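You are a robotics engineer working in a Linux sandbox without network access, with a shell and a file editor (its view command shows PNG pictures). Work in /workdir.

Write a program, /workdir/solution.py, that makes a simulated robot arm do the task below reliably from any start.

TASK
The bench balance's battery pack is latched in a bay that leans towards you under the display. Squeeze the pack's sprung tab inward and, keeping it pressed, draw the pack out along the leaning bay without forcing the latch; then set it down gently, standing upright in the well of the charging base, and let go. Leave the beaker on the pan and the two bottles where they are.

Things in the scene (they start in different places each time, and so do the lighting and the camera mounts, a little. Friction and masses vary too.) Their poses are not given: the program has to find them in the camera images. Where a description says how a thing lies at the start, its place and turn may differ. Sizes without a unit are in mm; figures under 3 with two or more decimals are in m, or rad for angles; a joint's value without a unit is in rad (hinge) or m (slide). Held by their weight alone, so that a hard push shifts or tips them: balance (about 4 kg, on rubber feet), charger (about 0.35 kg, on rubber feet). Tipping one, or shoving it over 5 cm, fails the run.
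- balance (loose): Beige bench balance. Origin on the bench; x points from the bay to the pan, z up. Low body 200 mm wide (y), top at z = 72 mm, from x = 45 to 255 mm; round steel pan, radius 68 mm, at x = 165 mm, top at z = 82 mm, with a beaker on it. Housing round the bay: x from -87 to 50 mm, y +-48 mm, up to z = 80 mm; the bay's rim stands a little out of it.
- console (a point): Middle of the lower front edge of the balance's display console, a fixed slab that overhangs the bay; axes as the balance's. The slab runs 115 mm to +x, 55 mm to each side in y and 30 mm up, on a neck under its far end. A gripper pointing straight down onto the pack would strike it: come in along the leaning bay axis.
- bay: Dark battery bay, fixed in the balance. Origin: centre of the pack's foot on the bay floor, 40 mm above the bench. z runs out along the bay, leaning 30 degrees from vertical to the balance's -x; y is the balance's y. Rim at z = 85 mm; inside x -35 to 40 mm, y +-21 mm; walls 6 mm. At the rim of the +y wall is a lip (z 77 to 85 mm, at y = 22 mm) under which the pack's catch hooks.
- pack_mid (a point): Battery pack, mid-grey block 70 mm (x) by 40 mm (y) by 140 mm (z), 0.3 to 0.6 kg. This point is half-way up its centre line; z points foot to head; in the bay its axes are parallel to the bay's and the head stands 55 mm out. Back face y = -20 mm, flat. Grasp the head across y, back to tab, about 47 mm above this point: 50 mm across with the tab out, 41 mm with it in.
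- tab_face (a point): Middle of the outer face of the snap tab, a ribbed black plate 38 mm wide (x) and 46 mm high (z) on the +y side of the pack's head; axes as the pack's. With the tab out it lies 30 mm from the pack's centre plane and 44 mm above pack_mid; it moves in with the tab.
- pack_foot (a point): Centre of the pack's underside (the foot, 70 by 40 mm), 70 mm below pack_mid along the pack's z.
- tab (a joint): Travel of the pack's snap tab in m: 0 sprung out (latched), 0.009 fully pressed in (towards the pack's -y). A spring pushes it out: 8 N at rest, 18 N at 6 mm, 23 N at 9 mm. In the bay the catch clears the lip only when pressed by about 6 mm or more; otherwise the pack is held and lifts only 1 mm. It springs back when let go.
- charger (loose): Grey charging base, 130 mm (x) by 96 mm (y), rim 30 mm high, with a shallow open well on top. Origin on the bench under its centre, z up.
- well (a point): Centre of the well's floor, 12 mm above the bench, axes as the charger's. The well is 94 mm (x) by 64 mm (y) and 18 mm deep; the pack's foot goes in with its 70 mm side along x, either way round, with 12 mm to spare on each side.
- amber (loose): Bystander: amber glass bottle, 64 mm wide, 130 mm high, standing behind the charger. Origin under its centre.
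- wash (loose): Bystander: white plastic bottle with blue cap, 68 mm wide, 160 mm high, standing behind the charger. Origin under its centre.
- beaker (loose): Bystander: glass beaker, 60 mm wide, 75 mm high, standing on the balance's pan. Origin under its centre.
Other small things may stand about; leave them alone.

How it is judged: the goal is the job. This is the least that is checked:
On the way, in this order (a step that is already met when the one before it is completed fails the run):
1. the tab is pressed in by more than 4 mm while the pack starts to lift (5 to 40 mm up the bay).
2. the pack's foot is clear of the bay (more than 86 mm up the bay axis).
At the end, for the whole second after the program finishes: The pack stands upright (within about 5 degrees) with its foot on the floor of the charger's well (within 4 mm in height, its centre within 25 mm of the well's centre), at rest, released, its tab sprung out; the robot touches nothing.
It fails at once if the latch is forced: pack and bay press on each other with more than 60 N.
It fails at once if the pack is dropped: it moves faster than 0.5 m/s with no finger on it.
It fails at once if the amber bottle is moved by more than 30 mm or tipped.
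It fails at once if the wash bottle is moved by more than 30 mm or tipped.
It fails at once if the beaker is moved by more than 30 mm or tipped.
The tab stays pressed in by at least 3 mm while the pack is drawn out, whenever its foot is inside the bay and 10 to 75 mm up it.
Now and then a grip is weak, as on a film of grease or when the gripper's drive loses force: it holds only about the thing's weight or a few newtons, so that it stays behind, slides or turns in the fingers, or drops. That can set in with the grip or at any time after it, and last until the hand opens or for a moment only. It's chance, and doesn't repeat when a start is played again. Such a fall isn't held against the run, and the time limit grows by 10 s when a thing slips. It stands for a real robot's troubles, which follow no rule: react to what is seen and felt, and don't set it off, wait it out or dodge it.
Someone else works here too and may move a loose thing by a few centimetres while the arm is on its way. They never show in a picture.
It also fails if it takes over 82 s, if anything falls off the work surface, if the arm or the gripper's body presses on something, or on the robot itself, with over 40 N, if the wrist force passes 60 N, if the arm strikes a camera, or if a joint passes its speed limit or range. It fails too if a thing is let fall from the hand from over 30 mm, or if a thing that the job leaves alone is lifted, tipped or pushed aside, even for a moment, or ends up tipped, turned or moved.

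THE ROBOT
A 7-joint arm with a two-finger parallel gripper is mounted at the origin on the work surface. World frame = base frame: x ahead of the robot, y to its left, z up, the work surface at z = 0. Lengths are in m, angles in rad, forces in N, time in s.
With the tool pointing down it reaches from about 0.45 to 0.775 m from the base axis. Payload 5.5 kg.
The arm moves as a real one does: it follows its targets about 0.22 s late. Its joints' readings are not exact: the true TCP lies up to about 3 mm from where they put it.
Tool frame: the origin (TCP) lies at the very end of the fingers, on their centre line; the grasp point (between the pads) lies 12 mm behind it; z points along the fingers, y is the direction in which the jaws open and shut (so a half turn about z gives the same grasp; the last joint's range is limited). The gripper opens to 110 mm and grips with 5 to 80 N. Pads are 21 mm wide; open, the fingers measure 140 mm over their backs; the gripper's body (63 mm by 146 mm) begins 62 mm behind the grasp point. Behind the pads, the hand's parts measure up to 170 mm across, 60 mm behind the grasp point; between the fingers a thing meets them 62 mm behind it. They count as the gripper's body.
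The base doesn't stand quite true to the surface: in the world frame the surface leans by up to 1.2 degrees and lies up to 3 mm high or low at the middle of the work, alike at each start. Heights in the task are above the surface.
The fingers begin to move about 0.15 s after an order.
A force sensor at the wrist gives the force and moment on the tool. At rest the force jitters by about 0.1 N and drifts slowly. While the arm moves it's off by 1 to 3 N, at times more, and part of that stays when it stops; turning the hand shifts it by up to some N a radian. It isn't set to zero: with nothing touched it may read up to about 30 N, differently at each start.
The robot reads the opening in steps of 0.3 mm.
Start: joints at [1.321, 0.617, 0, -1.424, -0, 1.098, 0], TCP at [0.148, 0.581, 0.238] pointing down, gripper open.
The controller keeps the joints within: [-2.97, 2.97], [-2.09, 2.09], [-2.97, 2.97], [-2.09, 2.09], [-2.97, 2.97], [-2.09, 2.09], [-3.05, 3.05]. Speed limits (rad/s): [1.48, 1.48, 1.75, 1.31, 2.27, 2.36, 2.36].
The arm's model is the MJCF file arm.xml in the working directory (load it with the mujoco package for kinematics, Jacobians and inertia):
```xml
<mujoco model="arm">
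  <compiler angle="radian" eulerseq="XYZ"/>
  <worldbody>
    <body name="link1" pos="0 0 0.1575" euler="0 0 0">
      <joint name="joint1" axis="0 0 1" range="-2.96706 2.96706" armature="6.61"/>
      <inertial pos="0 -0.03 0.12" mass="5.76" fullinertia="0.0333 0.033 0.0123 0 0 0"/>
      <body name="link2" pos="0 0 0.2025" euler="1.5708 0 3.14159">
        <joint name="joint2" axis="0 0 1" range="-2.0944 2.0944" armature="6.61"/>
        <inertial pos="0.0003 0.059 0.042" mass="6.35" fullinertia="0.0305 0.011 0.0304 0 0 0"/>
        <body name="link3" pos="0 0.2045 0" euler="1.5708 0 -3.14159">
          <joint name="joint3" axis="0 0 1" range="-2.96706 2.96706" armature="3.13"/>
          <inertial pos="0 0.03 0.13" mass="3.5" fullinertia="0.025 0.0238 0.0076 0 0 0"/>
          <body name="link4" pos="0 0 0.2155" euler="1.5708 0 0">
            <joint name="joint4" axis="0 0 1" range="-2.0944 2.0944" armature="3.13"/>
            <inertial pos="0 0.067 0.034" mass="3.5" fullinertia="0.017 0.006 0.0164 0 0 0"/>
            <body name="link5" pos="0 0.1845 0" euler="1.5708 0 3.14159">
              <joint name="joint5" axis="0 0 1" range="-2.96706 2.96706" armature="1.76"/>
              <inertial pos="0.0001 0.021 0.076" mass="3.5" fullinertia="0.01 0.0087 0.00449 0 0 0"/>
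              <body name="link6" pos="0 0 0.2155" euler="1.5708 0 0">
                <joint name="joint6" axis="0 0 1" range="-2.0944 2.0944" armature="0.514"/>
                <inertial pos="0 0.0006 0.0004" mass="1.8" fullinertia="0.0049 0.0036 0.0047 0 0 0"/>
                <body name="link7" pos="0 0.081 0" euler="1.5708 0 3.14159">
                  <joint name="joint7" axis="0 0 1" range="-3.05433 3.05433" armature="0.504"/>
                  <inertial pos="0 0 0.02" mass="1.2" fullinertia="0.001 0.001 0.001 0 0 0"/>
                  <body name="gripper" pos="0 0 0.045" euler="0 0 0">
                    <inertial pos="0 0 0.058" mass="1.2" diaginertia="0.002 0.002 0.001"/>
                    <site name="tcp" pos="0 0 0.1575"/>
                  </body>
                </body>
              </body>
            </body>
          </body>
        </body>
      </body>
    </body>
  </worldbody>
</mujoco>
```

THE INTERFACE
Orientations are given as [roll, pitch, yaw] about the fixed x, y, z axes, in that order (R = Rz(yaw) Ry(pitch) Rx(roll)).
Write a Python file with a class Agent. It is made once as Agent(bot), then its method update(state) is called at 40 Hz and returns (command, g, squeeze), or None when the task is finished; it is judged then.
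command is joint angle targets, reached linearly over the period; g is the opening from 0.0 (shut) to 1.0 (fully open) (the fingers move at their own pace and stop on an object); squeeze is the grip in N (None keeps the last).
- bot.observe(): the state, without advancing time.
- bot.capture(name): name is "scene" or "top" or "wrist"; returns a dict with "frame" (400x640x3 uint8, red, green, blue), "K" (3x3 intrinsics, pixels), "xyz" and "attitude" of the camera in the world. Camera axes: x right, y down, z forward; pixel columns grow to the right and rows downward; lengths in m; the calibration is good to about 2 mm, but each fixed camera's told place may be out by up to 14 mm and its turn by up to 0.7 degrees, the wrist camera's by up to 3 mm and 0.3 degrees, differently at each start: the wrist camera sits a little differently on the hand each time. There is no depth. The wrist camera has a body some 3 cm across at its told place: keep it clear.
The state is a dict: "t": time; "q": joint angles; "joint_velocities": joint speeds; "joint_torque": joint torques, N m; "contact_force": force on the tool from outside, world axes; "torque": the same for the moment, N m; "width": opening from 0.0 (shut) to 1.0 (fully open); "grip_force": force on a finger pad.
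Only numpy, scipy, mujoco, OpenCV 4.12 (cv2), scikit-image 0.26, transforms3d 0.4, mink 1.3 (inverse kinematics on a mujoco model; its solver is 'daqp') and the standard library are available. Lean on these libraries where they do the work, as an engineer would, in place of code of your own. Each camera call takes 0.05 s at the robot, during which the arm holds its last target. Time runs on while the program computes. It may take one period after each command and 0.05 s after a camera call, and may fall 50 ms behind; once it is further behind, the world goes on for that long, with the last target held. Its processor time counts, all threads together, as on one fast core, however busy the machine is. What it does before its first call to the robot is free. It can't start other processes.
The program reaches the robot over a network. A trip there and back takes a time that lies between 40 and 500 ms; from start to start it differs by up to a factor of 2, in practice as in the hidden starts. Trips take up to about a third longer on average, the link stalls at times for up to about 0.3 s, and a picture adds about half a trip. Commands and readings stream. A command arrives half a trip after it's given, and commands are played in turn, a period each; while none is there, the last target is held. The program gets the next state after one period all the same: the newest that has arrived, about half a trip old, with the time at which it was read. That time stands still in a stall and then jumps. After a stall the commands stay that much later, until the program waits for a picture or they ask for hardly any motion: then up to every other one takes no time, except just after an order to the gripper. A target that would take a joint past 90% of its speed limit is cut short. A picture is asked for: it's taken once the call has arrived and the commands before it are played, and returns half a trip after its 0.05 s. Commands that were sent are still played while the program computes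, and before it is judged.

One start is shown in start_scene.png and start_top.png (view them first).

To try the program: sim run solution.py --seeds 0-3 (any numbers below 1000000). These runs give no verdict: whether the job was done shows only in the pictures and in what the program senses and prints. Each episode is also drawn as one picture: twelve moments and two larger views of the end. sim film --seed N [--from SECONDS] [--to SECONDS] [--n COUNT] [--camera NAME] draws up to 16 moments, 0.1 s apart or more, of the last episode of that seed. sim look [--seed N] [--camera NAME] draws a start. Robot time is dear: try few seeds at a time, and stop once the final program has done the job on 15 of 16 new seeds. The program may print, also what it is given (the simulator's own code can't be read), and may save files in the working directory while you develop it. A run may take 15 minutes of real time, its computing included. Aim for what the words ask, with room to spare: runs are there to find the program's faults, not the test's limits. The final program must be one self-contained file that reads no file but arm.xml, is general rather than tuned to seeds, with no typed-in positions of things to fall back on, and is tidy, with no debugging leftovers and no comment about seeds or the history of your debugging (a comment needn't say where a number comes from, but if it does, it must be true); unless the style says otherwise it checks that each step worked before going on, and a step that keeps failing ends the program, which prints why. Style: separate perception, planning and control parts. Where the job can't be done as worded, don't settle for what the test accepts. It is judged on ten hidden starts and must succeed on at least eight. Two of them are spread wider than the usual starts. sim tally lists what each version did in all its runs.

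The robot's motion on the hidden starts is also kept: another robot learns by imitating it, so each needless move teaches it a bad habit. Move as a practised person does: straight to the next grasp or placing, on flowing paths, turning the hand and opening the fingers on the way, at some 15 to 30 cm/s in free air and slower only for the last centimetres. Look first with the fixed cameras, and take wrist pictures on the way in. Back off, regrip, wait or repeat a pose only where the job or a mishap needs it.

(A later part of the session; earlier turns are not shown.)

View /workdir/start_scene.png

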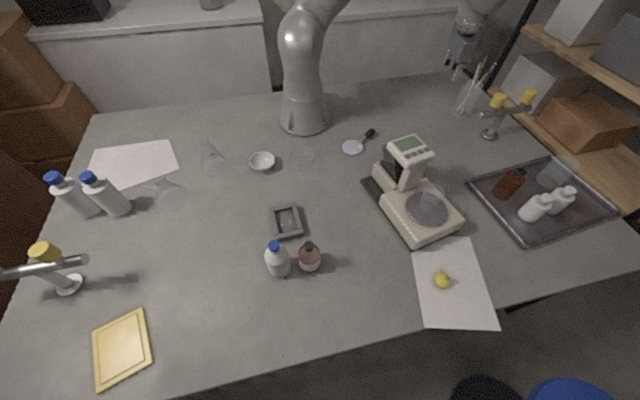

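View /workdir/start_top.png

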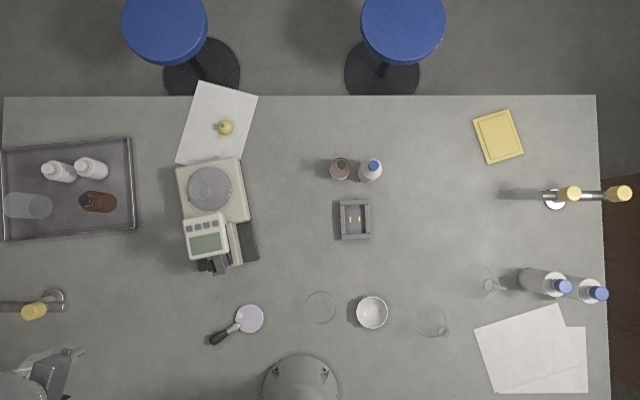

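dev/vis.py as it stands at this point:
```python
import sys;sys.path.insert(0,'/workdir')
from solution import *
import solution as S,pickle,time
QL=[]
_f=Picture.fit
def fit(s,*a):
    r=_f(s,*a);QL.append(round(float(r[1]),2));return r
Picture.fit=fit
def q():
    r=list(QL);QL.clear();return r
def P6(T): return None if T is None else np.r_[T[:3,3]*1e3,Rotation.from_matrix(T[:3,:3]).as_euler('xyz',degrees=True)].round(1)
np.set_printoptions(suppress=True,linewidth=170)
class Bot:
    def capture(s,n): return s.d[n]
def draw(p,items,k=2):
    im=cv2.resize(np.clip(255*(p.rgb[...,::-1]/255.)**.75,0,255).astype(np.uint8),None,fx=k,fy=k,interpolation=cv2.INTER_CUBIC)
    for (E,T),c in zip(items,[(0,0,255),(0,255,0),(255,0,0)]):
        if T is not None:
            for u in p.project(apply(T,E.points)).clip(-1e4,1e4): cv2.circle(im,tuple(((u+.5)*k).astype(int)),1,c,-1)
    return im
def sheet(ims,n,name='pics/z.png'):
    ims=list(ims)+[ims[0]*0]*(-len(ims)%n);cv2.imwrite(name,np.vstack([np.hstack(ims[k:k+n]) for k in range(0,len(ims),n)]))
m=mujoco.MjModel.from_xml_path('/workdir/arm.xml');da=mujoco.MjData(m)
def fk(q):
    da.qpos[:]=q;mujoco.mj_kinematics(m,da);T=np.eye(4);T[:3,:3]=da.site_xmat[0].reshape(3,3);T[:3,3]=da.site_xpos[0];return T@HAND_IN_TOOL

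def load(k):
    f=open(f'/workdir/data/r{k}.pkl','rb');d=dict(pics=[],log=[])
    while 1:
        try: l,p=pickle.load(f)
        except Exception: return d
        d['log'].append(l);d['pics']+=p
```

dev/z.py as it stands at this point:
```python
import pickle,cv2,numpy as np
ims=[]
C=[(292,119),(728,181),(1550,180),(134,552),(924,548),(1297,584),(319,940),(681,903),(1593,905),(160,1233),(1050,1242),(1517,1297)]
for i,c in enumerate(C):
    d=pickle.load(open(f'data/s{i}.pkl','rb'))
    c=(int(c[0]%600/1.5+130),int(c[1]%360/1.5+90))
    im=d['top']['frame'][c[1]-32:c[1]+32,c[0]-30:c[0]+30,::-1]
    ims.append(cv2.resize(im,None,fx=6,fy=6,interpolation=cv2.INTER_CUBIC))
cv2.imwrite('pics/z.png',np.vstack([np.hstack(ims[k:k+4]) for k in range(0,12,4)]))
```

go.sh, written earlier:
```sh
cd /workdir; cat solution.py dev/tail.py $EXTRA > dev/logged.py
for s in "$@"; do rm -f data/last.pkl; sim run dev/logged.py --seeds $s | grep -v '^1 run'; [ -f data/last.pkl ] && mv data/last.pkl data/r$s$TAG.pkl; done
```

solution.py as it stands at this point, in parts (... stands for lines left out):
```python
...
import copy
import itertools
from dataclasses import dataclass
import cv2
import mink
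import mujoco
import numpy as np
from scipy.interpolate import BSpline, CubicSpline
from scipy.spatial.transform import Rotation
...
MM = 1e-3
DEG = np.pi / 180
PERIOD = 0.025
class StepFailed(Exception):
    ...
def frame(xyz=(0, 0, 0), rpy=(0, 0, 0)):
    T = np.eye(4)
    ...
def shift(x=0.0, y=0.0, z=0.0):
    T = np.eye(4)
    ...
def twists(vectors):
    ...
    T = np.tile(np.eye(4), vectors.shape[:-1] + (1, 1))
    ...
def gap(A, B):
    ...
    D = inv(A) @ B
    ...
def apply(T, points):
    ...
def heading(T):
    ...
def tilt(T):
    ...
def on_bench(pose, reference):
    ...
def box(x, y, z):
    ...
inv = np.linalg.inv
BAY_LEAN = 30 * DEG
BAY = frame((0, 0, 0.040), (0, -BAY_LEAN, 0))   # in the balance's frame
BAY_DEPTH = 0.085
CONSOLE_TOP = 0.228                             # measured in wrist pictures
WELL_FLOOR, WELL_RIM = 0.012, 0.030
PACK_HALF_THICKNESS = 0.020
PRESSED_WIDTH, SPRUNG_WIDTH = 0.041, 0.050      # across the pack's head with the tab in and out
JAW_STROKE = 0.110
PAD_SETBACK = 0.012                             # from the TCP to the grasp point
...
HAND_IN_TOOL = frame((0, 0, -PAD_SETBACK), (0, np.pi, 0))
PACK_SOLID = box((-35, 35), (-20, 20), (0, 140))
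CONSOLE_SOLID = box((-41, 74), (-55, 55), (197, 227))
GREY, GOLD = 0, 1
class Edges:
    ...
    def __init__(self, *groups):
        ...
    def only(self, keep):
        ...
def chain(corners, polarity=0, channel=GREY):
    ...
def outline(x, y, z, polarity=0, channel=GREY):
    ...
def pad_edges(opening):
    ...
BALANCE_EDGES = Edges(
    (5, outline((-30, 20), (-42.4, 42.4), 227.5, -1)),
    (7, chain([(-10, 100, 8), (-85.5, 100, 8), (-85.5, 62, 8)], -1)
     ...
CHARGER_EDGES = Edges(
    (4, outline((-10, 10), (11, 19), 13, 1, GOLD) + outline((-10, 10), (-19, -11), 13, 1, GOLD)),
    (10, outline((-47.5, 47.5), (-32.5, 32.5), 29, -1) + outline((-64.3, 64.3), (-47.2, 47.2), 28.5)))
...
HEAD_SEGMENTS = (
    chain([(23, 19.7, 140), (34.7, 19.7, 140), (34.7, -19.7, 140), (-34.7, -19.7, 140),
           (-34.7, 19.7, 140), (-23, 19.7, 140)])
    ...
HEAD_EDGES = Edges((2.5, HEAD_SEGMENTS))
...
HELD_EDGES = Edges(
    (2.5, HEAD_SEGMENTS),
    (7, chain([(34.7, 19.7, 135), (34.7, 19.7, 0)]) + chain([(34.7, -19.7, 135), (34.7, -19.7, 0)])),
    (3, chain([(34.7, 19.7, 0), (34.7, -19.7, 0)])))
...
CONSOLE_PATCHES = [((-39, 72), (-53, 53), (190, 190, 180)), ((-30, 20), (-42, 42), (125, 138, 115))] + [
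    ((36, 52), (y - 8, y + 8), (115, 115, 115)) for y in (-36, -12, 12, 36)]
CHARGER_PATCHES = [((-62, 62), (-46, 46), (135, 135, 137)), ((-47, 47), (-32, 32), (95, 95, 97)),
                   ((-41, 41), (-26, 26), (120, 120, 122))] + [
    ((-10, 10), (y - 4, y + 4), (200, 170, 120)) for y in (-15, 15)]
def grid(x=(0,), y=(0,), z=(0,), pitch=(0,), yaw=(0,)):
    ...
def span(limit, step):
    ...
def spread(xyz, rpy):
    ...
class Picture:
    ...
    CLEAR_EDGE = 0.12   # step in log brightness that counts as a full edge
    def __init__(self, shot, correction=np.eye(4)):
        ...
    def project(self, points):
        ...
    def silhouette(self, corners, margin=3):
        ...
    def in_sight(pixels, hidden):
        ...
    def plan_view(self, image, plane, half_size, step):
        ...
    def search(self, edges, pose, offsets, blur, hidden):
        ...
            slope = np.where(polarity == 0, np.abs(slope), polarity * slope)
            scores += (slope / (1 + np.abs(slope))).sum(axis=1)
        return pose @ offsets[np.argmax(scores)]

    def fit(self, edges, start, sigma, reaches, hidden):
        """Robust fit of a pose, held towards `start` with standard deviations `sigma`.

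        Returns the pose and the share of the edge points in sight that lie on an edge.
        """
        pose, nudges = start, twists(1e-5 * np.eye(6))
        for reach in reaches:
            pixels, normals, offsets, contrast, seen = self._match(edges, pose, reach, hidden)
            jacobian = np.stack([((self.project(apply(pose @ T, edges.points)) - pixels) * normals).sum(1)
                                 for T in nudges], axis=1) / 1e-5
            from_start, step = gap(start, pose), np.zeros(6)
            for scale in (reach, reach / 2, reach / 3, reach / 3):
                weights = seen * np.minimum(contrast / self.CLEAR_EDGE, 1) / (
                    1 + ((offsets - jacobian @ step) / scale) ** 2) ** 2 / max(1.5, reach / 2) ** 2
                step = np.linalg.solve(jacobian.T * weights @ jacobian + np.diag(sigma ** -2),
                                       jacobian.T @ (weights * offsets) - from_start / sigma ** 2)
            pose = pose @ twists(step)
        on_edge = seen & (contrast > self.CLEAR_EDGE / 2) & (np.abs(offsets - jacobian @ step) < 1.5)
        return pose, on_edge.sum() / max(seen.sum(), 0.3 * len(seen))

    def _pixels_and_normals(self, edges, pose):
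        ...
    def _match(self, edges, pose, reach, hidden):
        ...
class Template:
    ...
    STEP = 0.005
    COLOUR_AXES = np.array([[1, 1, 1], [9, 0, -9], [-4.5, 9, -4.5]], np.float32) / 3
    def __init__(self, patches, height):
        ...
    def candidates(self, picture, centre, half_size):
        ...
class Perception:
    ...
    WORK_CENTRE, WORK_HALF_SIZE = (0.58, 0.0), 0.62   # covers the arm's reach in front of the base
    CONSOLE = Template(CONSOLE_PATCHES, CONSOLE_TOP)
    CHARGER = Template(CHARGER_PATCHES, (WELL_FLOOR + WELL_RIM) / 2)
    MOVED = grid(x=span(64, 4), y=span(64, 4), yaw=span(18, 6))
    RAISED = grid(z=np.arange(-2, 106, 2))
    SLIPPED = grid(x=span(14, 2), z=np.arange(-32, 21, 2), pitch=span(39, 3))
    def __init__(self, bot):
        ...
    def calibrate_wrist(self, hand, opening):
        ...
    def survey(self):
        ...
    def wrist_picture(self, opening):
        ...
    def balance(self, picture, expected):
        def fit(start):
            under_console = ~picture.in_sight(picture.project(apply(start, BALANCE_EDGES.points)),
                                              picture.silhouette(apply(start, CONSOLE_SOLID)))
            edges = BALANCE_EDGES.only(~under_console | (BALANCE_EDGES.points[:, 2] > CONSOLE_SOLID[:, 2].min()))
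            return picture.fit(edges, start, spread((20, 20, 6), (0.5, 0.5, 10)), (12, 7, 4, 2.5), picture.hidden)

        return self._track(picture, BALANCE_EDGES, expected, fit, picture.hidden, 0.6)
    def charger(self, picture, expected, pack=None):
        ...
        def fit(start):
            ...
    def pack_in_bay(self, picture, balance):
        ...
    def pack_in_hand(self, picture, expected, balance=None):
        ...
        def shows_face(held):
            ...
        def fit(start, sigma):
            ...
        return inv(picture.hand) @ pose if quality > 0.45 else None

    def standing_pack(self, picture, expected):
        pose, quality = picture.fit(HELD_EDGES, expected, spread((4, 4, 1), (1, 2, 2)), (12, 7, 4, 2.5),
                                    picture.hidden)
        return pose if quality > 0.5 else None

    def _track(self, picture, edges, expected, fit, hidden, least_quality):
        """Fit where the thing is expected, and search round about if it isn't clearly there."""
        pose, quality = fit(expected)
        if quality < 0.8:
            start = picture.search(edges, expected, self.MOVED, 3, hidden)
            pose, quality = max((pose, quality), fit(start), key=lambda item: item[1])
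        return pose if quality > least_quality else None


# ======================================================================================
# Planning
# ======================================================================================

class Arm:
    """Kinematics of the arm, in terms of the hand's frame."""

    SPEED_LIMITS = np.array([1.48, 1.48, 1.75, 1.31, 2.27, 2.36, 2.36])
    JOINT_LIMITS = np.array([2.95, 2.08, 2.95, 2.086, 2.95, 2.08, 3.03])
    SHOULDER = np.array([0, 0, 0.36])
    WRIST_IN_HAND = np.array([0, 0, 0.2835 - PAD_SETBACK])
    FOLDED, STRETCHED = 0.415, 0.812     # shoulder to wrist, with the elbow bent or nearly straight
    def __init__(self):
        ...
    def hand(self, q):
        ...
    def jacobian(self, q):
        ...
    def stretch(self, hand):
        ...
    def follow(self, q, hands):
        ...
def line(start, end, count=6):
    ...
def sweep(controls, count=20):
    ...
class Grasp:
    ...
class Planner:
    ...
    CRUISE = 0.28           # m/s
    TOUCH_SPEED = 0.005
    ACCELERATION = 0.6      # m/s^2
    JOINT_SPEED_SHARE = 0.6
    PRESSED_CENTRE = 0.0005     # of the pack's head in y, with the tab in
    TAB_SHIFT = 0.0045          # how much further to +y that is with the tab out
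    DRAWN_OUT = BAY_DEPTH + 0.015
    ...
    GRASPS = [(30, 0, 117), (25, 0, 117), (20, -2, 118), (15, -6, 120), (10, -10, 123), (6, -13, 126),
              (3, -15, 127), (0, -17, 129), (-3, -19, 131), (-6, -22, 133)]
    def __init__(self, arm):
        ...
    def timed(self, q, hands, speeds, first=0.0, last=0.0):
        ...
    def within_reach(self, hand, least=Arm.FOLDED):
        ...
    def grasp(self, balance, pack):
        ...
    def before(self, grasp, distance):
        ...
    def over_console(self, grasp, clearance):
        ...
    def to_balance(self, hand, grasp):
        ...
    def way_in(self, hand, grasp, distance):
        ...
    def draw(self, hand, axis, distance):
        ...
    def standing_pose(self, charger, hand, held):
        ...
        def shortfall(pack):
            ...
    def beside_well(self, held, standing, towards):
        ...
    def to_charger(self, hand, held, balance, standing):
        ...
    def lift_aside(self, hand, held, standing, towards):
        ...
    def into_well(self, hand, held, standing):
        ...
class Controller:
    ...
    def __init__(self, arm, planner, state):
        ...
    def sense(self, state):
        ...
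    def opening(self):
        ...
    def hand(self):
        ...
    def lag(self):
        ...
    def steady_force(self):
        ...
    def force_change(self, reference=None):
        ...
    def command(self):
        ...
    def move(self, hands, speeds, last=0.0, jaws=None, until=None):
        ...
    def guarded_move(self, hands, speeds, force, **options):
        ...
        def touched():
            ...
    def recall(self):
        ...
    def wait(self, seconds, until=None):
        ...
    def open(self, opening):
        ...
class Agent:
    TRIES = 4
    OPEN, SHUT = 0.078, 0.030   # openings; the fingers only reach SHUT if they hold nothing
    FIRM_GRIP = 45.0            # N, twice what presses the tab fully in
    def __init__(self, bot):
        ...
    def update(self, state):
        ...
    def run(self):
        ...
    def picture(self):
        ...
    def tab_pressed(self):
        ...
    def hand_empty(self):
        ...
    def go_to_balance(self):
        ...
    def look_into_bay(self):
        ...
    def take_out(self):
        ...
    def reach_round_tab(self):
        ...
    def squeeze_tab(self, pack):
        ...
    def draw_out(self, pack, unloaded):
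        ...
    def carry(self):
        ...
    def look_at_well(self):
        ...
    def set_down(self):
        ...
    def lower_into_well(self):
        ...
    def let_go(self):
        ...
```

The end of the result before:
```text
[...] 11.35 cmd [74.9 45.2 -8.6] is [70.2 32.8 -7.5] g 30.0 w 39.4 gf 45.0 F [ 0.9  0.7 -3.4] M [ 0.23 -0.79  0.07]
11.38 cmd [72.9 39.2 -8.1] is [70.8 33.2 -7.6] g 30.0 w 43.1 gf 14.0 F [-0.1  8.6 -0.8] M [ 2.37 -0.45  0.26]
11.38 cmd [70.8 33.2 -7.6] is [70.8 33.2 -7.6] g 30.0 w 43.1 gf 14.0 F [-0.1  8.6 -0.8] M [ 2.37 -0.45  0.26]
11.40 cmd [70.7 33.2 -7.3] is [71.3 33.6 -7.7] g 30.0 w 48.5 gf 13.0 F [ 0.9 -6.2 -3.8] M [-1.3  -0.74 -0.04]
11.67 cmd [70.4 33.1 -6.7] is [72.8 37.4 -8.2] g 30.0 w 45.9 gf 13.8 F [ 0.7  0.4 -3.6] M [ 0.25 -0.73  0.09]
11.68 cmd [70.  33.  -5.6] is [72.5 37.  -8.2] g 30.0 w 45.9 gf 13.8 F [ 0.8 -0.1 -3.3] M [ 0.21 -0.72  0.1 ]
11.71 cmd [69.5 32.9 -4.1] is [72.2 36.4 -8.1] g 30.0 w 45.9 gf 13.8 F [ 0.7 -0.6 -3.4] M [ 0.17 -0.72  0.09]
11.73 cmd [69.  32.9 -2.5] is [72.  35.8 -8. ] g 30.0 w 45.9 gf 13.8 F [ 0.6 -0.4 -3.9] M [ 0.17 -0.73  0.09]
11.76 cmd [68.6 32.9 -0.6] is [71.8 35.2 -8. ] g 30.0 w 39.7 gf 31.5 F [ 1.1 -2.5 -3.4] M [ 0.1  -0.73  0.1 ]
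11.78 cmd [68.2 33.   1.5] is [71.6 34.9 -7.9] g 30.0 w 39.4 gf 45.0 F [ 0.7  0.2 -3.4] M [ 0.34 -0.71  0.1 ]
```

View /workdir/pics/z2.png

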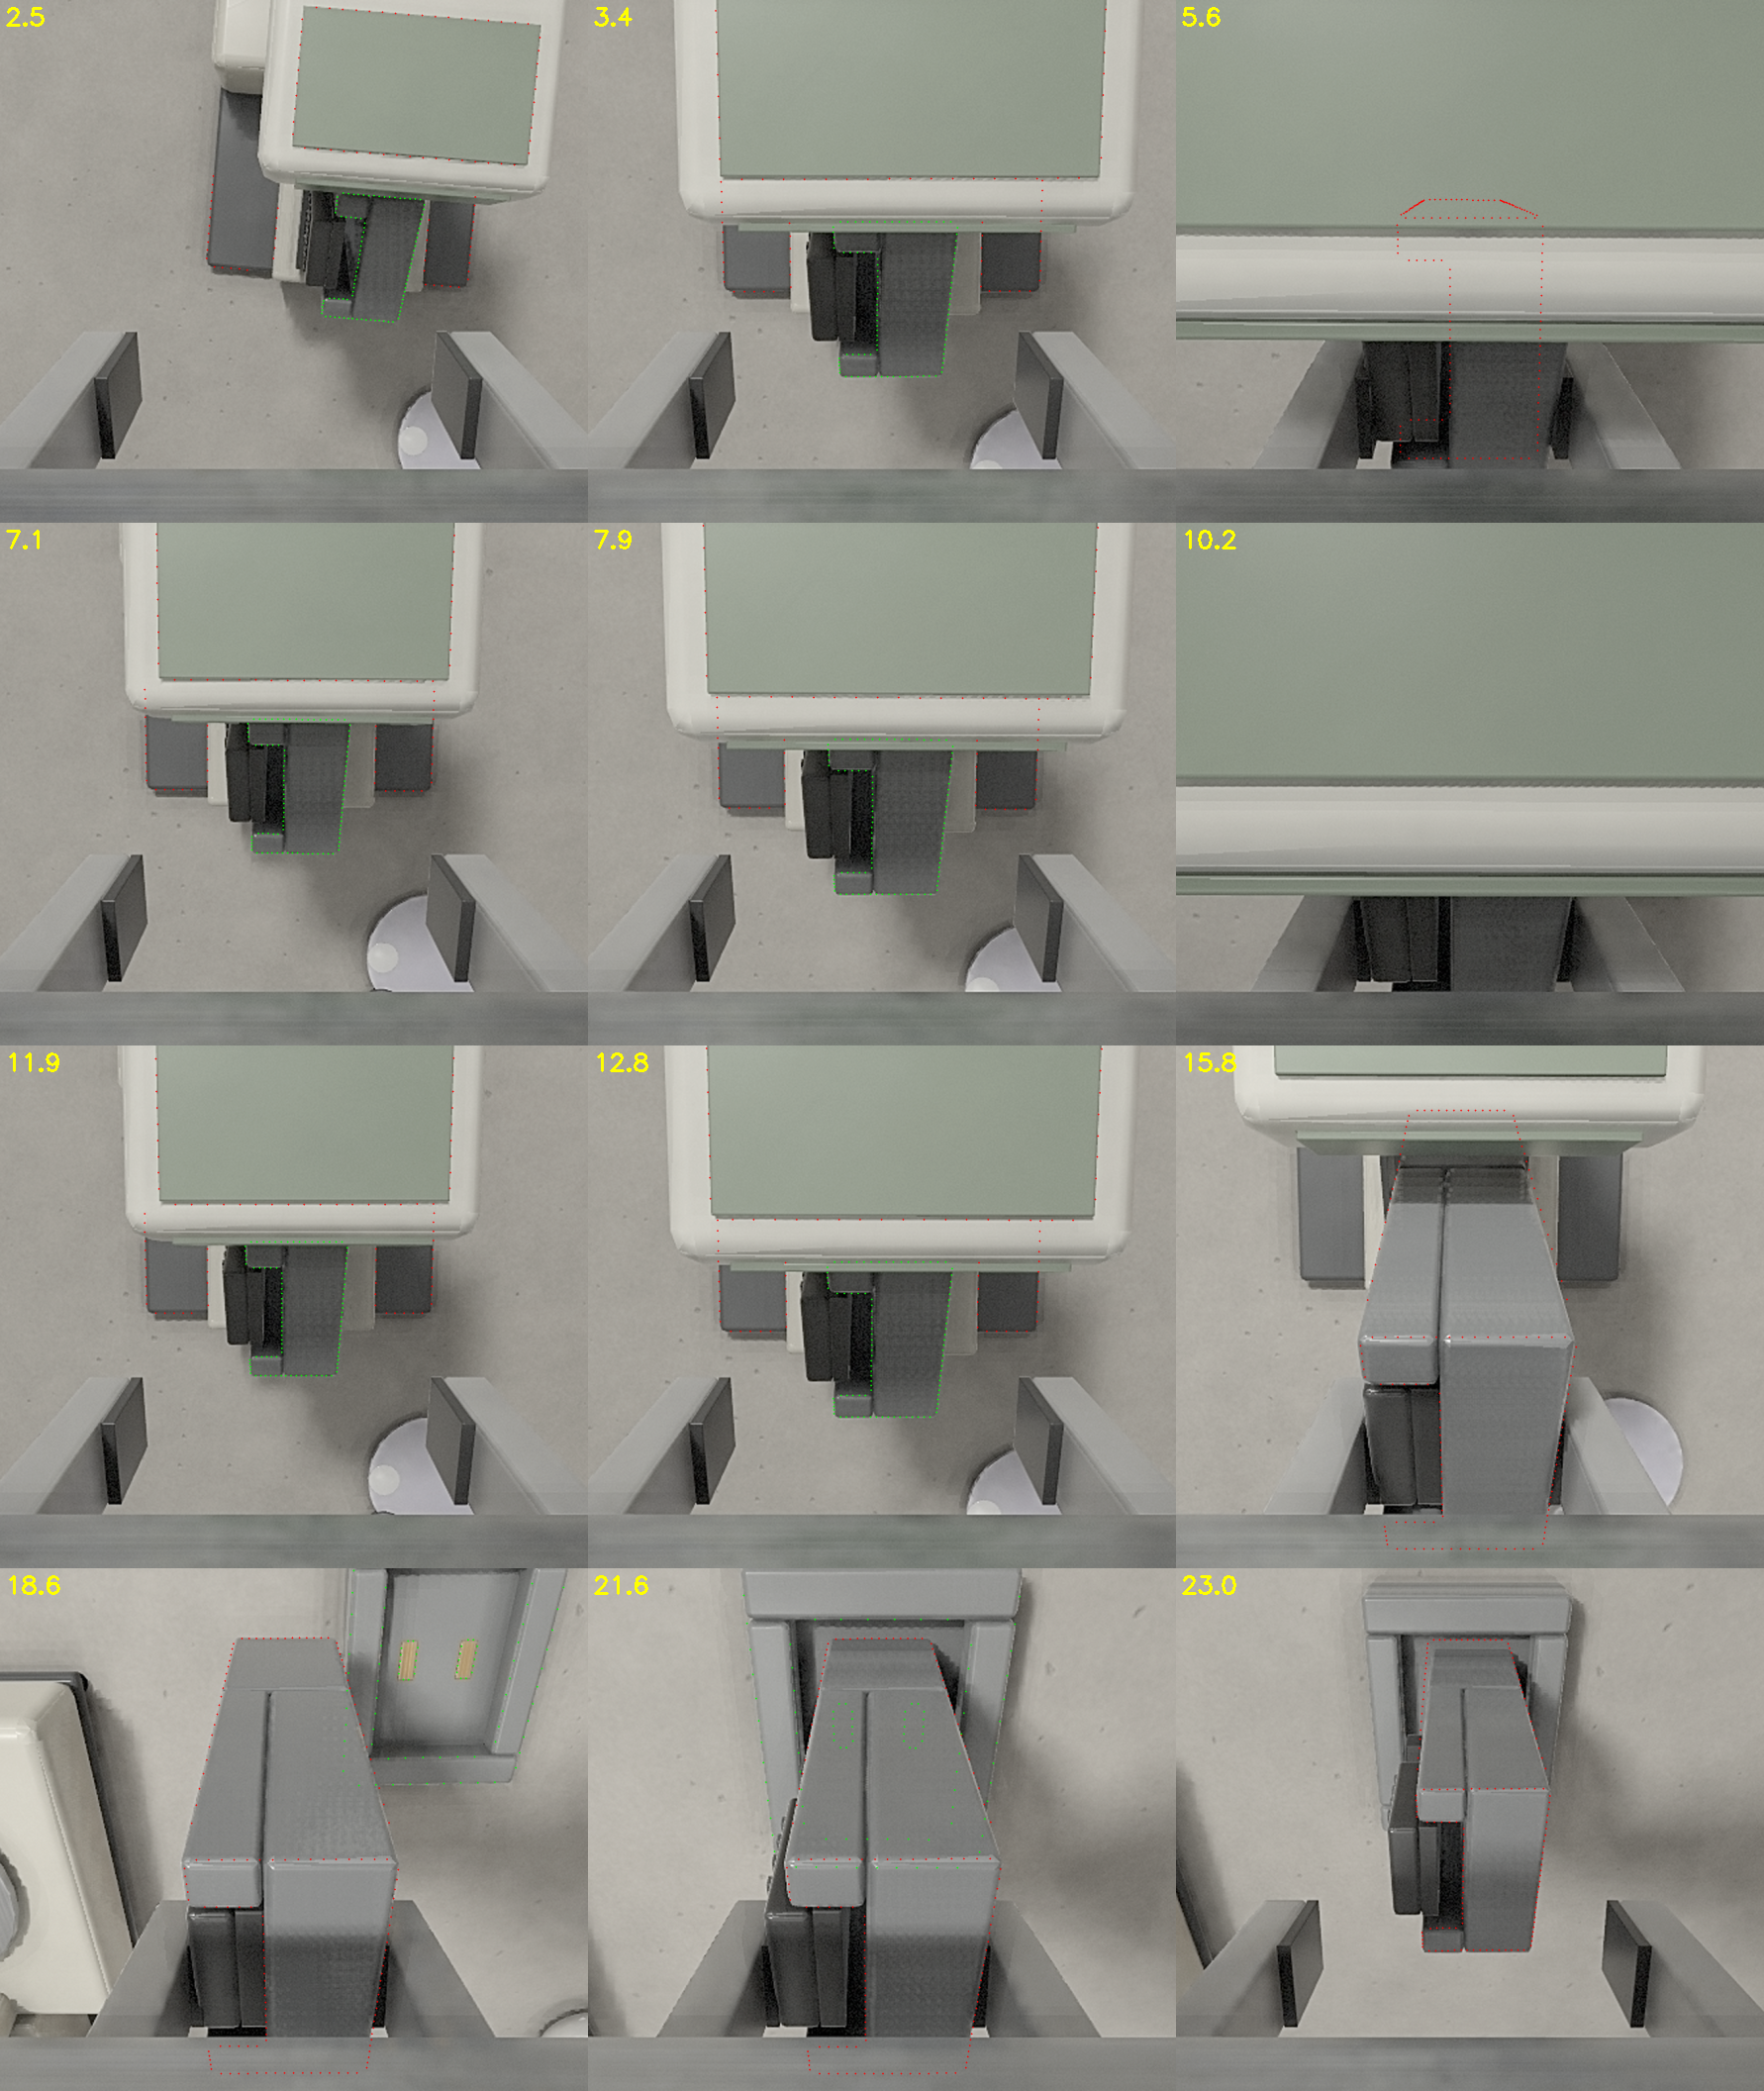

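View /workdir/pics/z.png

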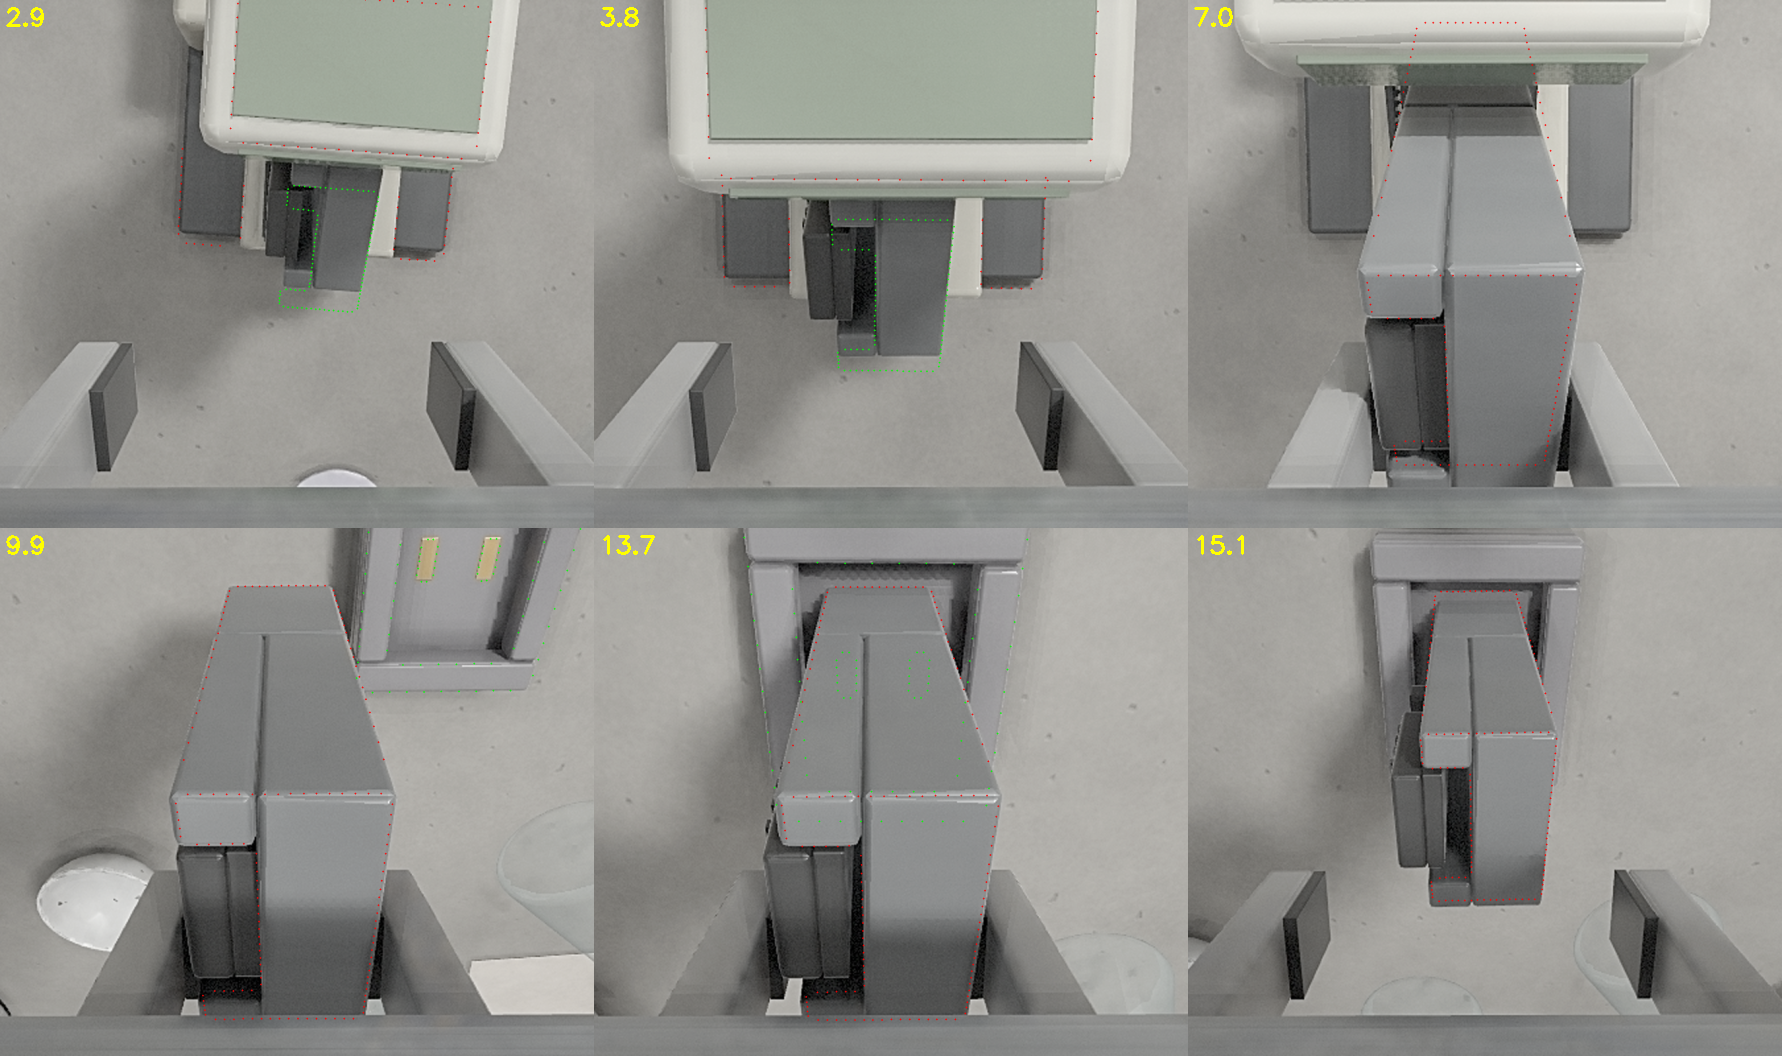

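```bash
cd /workdir; python - <<'E'
s=open('dev/p1.py').read()
s=s.replace('''        Returns the pose and the share of the edge points in sight that lie on an edge.
''','''        Returns the pose and the share of the points in sight that lie on an edge. Edges along and
        across the thing count alike, since a pose that has slid along some still fits those.
''')
s=s.replace('''        return pose, on_edge.sum() / max(seen.sum(), 0.3 * len(seen))''','''        across = np.abs(edges.tangents[:, 1]) > 0.5
        return pose, np.mean([on_edge[part].sum() / max(seen[part].sum(), 0.3 * part.sum())
                              for part in (across, ~across)])''')
a=s.index("    def _track")
s=s[:a]+'''    def _track(self, picture, edges, expected, fit, hidden, least_quality):
        """Fit the best match close to where the thing is expected, or further off if it was moved."""
        def fit_near(pose):
            return fit(picture.search(edges, pose, self.NEARBY, 1.5, hidden))

        pose, quality = fit_near(expected)
        if quality < 0.85:
            moved, better = fit_near(picture.search(edges, expected, self.MOVED, 3, hidden))
            if better > quality + 0.05:
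                pose, quality = moved, better
        return pose if quality > least_quality else None


'''
s=s.replace("    MOVED =","    NEARBY = grid(x=span(12, 1), y=span(12, 1), yaw=span(2, 2))\n    MOVED =")
s=s.replace("(12, 7, 4, 2.5), picture.hidden)\n\n        return self._track","(8, 5, 4, 2.5), picture.hidden)\n\n        return self._track")
open('dev/p1.py','w').write(s)
E
cat dev/p[0-3].py > solution.py
cat > dev/t5.py <<'E'
from vis import *
b=Bot();pe=Perception(b);rng=np.random.default_rng(0);tot={};
for s in sys.argv[1:]:
  d=load(s);out=[]
  for c in d['pics'][2:]:
    for n,a,r in c.get('calls',[]):
        pe.correction=c['corr'];pe.hand_in_camera=c['hic'];b.d={'wrist':c};p=pe.wrist_picture(c['w']*.11);q()
        if n in('balance','charger'):
            f=getattr(pe,n);t=time.time();x=f(p,*a);t=time.time()-t;Q=q();bad=[]
            if x is None: print(s,n,'NONE',Q);continue
            for k in range(6):
                an=rng.uniform(0,6.3);rr=rng.uniform(.005,.055);y=f(p,x@frame((rr*np.cos(an),rr*np.sin(an),0),(0,0,rng.uniform(-.2,.2))),*a[1:])
                if y is None: bad.append('N')
                elif np.linalg.norm(gap(x,y)[:2])>.004 or abs(gap(x,y)[5])>.04: bad.append((gap(x,y)[[0,1,5]]*1e3).round().tolist()+[max(q())])
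                q()
            ex=''
            if n=='balance': k=pe.pack_in_bay(p,x);ex=(P6(inv(x@BAY)@k)[:3] if k is not None else None,q())
            print(s,'%.1f'%c['t'],n,P6(x),Q,'%.0fms'%(t*1e3),ex,bad or '')
E
python dev/t5.py 0 5 7 20 21 22 23 24 25
```

```text
0 2.7 balance [606.6 235.7  -4.3  -0.4  -0.4 -19.1] [0.96] 18ms (array([ 0.2,  0. , -0.5]), [0.85]) 
0 3.7 balance [606.4 235.8  -4.5  -0.5  -0.4 -19.1] [1.0] 10ms (array([ 0.3,  0. , -0.4]), [0.87]) 
0 9.2 charger [703.1 -70.   -4.2  -0.   -0.   10.2] [0.8, 0.8] 52ms  
0 11.4 charger [703.7 -69.1  -4.9  -0.    0.    9.6] [0.66, 0.66] 50ms  [[-19.0, -0.0, 0.0, 0.67]]
5 4.4 balance [ 457.  -168.6   -3.    -0.4   -0.1   -8.4] [0.98] 12ms (array([-0.1,  0.1,  0.1]), [0.84]) 
5 5.2 balance [ 456.9 -168.1   -2.9   -0.5   -0.1   -8.3] [1.0] 10ms (array([-0.3,  0.1,  0. ]), [1.0]) ['N', 'N', 'N', 'N']
5 10.7 charger [466.  338.4  -3.6  -0.   -0.  -18.1] [0.75, 0.75] 54ms  
5 charger NONE [0.38, 0.38]
7 4.8 balance [ 432.  -300.7   -2.4   -0.5   -0.   -10.6] [0.91] 11ms (array([-0.2,  0.3, -0.4]), [0.87]) 
7 5.6 balance [ 432.2 -300.1   -2.6   -0.5   -0.2  -10.6] [0.98] 11ms (array([-0.3,  0.1, -0.5]), [0.98]) [[-7.0, -0.0, -1.0, 0.84], [-7.0, 0.0, -1.0, 0.84], [-7.0, -0.0, -1.0, 0.84], 'N']
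7 11.7 charger [562.3 401.6  -2.3   0.1  -0.   13.1] [0.85] 14ms  
7 15.4 charger [561.8 403.   -3.1   0.    0.   13.4] [0.72, 0.72] 31ms  [[-17.0, -0.0, -8.0, 0.74], [-17.0, -0.0, -0.0, 0.75]]
20 4.8 balance [ 461.9 -260.5   -2.7   -0.4    0.2    1.2] [1.0] 6ms (array([-0.1, -0. , -0.2]), [0.85]) 
20 5.8 balance [ 462.4 -260.2   -2.6   -0.4    0.1    1.2] [1.0] 8ms (array([-0.2, -0.1, -0.3]), [0.88]) [[-11.0, 0.0, 0.0, 0.67]]
20 11.7 charger [531.6 189.3  -5.   -0.3   0.3  19.7] [0.93] 14ms  
20 14.2 charger [532.6 189.3  -4.4  -0.3   0.2  19.8] [0.65, 0.65] 50ms  [[-17.0, 0.0, 2.0, 0.85]]
21 2.5 balance [463.3 199.8  -4.4  -0.7  -0.5 -16.1] [0.52, 0.95] 47ms (array([ 0.1,  0.2, -0.2]), [0.81]) 
21 3.4 balance [462.5 200.8  -5.   -0.6  -0.4 -15.7] [0.98] 11ms (array([0.1, 0.5, 0. ]), [0.94]) 
21 7.1 balance [462.8 200.2  -4.9  -0.7  -0.5 -16.1] [0.98] 7ms (array([-0.2, -0.4, -0. ]), [0.98]) 
21 7.9 balance [462.4 200.3  -5.   -0.7  -0.5 -16.2] [0.98] 7ms (array([-0.1, -0.4, -0.2]), [1.0]) 
21 11.9 balance [462.8 200.2  -4.8  -0.7  -0.6 -16. ] [1.0] 7ms (array([-0.1,  0.5, -0.2]), [0.97]) 
21 12.8 balance [462.7 200.4  -4.9  -0.7  -0.6 -16. ] [1.0] 7ms (array([-0.1,  0.5, -0.2]), [0.98]) 
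21 18.6 charger [ 632.5 -149.6    0.6   -0.7   -0.6  -14.7] [0.54, 0.95] 31ms  
21 21.6 charger [ 631.7 -149.2    0.4   -0.7   -0.6  -15.3] [0.67, 0.67] 40ms  [[-17.0, -0.0, -1.0, 0.73], [-17.0, -0.0, -2.0, 0.75]]
22 4.2 balance [ 558.6 -132.7   -2.5   -0.6   -0.2    6.5] [0.93] 9ms (array([1. , 0.4, 0.8]), [0.85]) 
22 5.0 balance [ 559.  -132.3   -2.6   -0.7   -0.3    6.5] [0.98] 11ms (array([0.4, 0.3, 0.6]), [0.97]) 
22 11.0 charger [630.3 204.1  -6.   -0.6  -0.2  13.9] [0.83, 0.83] 51ms  
22 11.4 charger [630.5 203.9  -5.7  -0.6  -0.2  14.3] [0.92] 14ms  
22 12.2 charger [630.6 203.9  -5.7  -0.6  -0.2  13.9] [0.91] 13ms  
22 14.3 charger [634.5 204.3  -3.7  -0.6  -0.2  13.8] [0.8, 0.8] 50ms  
23 2.7 balance [653.5 203.9  -4.1  -0.6  -0.3 -15.2] [0.93] 13ms (array([ 0.1,  0. , -0.8]), [0.88]) 
23 3.6 balance [654.  204.1  -4.3  -0.6  -0.4 -15.2] [1.0] 10ms (array([ 0.3,  0. , -0. ]), [0.98]) 
23 8.5 charger [ 632.9 -110.4   -1.5   -0.7   -0.3  -10.5] [0.88] 13ms  
23 11.2 charger [ 632.3 -110.7   -2.9   -0.7   -0.3  -10.7] [0.91] 13ms  
24 5.0 balance [ 532.5 -340.5   -1.3   -0.4   -0.2    0.8] [0.97] 15ms (array([ 0.6,  0.3, -0. ]), [0.88]) 
24 6.0 balance [ 532.7 -340.6   -1.7   -0.4   -0.2    0.7] [0.91] 11ms (array([-0.4, -0.1, -2.3]), [0.87]) 
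24 12.0 charger [600.1 129.7  -6.8  -0.5   0.3 -16.1] [0.88] 12ms  
24 14.4 charger [601.  127.8  -5.3  -0.5   0.3 -17.2] [0.89] 14ms  
25 2.9 balance [544.6 169.8  -4.2  -0.5   0.2  -5. ] [0.81, 0.81] 35ms (array([ 0.3, -0.1, -1.6]), [0.88]) 
25 3.8 balance [546.9 169.8  -4.2  -0.5  -0.4  -5. ] [0.93] 7ms (array([-0.4, -0. , -0.1]), [0.99]) 
25 9.9 charger [ 543.2 -394.     1.3   -0.8   -0.9   12.5] [0.7, 0.75] 32ms  
25 13.7 charger [ 543.6 -394.     1.3   -0.8   -0.9   11.9] [0.7, 0.7] 49ms
```

```bash
cd /workdir; cat > dev/drop1.py <<'E'
import os
def _carry(self):
    control, plan = self.control, self.plan
    self.charger = on_bench(self.charger, self.balance)
    path = plan.to_charger(control.hand, self.held, self.balance, plan.standing_pose(self.charger, control.hand, self.held))
    g=control.move(path, plan.CRUISE, last=0.05);n=30+int(abs(self.balance[0,3])*1e5)%35
    for k,c in enumerate(g):
        if k==n: control.jaws=.06
        if k==n+12: control.jaws=.03
        yield control.command()
        if self.hand_empty(): break
    h=self.arm.hand(control.states[-1]['q']);print('lost at',_P6(h),n)
    control.speed=0;r=np.hypot(*h[:2,3]);p=h[:2,3]*max(1,.48/r)
    yield from control.move(line(control.hand,frame((*p,.36),(0,0,np.arctan2(p[1],p[0])))),.25,jaws=.11)
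    yield from control.wait(.5)
    self.picture();self.see.bot.capture('top');self.see.bot.capture('scene')
    yield from control.wait(.1)
    raise StepFailed('experiment')
_A.carry=_carry
E
EXTRA=dev/drop1.py TAG=d bash dev/go.sh 2 23 22 0 2>&1 | grep -E "seed|lost|peaks"; cat > dev/z.py <<'E'
from vis import *
ims=[]
for s in sys.argv[1:]:
    d=load(s+'d');ims+=[c['frame'][...,::-1] for c in d['pics'][-3:]]
sheet(ims,3)
E
python dev/z.py 2 23 22 0
```

View /workdir/pics/z.png

```text
seed 2: ran (12.69 s, 0.18 s of it while the program computed)
  peaks (forces smoothed over 0.04 s; joint_speed as a share of its limit): {'wrist_N': 6.08, 'joint_speed': 0.6}
    lost at [545.3 -58.4 200.5  -0.7  -1.  -17.9] 61
seed 2 drawn, picture: /workdir/pics/film_29_2.png
seed 23: ran (12.6 s, 0.18 s of it while the program computed)
  peaks (forces smoothed over 0.04 s; joint_speed as a share of its limit): {'wrist_N': 6.39, 'joint_speed': 0.59}
    lost at [563.4  17.2 218.   -0.7  -1.6 -12.8] 40
seed 23 drawn, picture: /workdir/pics/film_30_23.png
seed 22: ran (14.93 s, 0.3 s of it while the program computed)
  peaks (forces smoothed over 0.04 s; joint_speed as a share of its limit): {'wrist_N': 5.39, 'joint_speed': 0.6}
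    lost at [602.  119.2 196.9  -0.7  14.8  12.4] 33
seed 22 drawn, picture: /workdir/pics/film_31_22.png
seed 0: ran (13.18 s, 0.29 s of it while the program computed)
  peaks (forces smoothed over 0.04 s; joint_speed as a share of its limit): {'wrist_N': 5.15, 'joint_speed': 0.59}
    lost at [636.1  12.8 201.7  -0.6  -1.    5.7] 57
seed 0 drawn, picture: /workdir/pics/film_32_0.png
```

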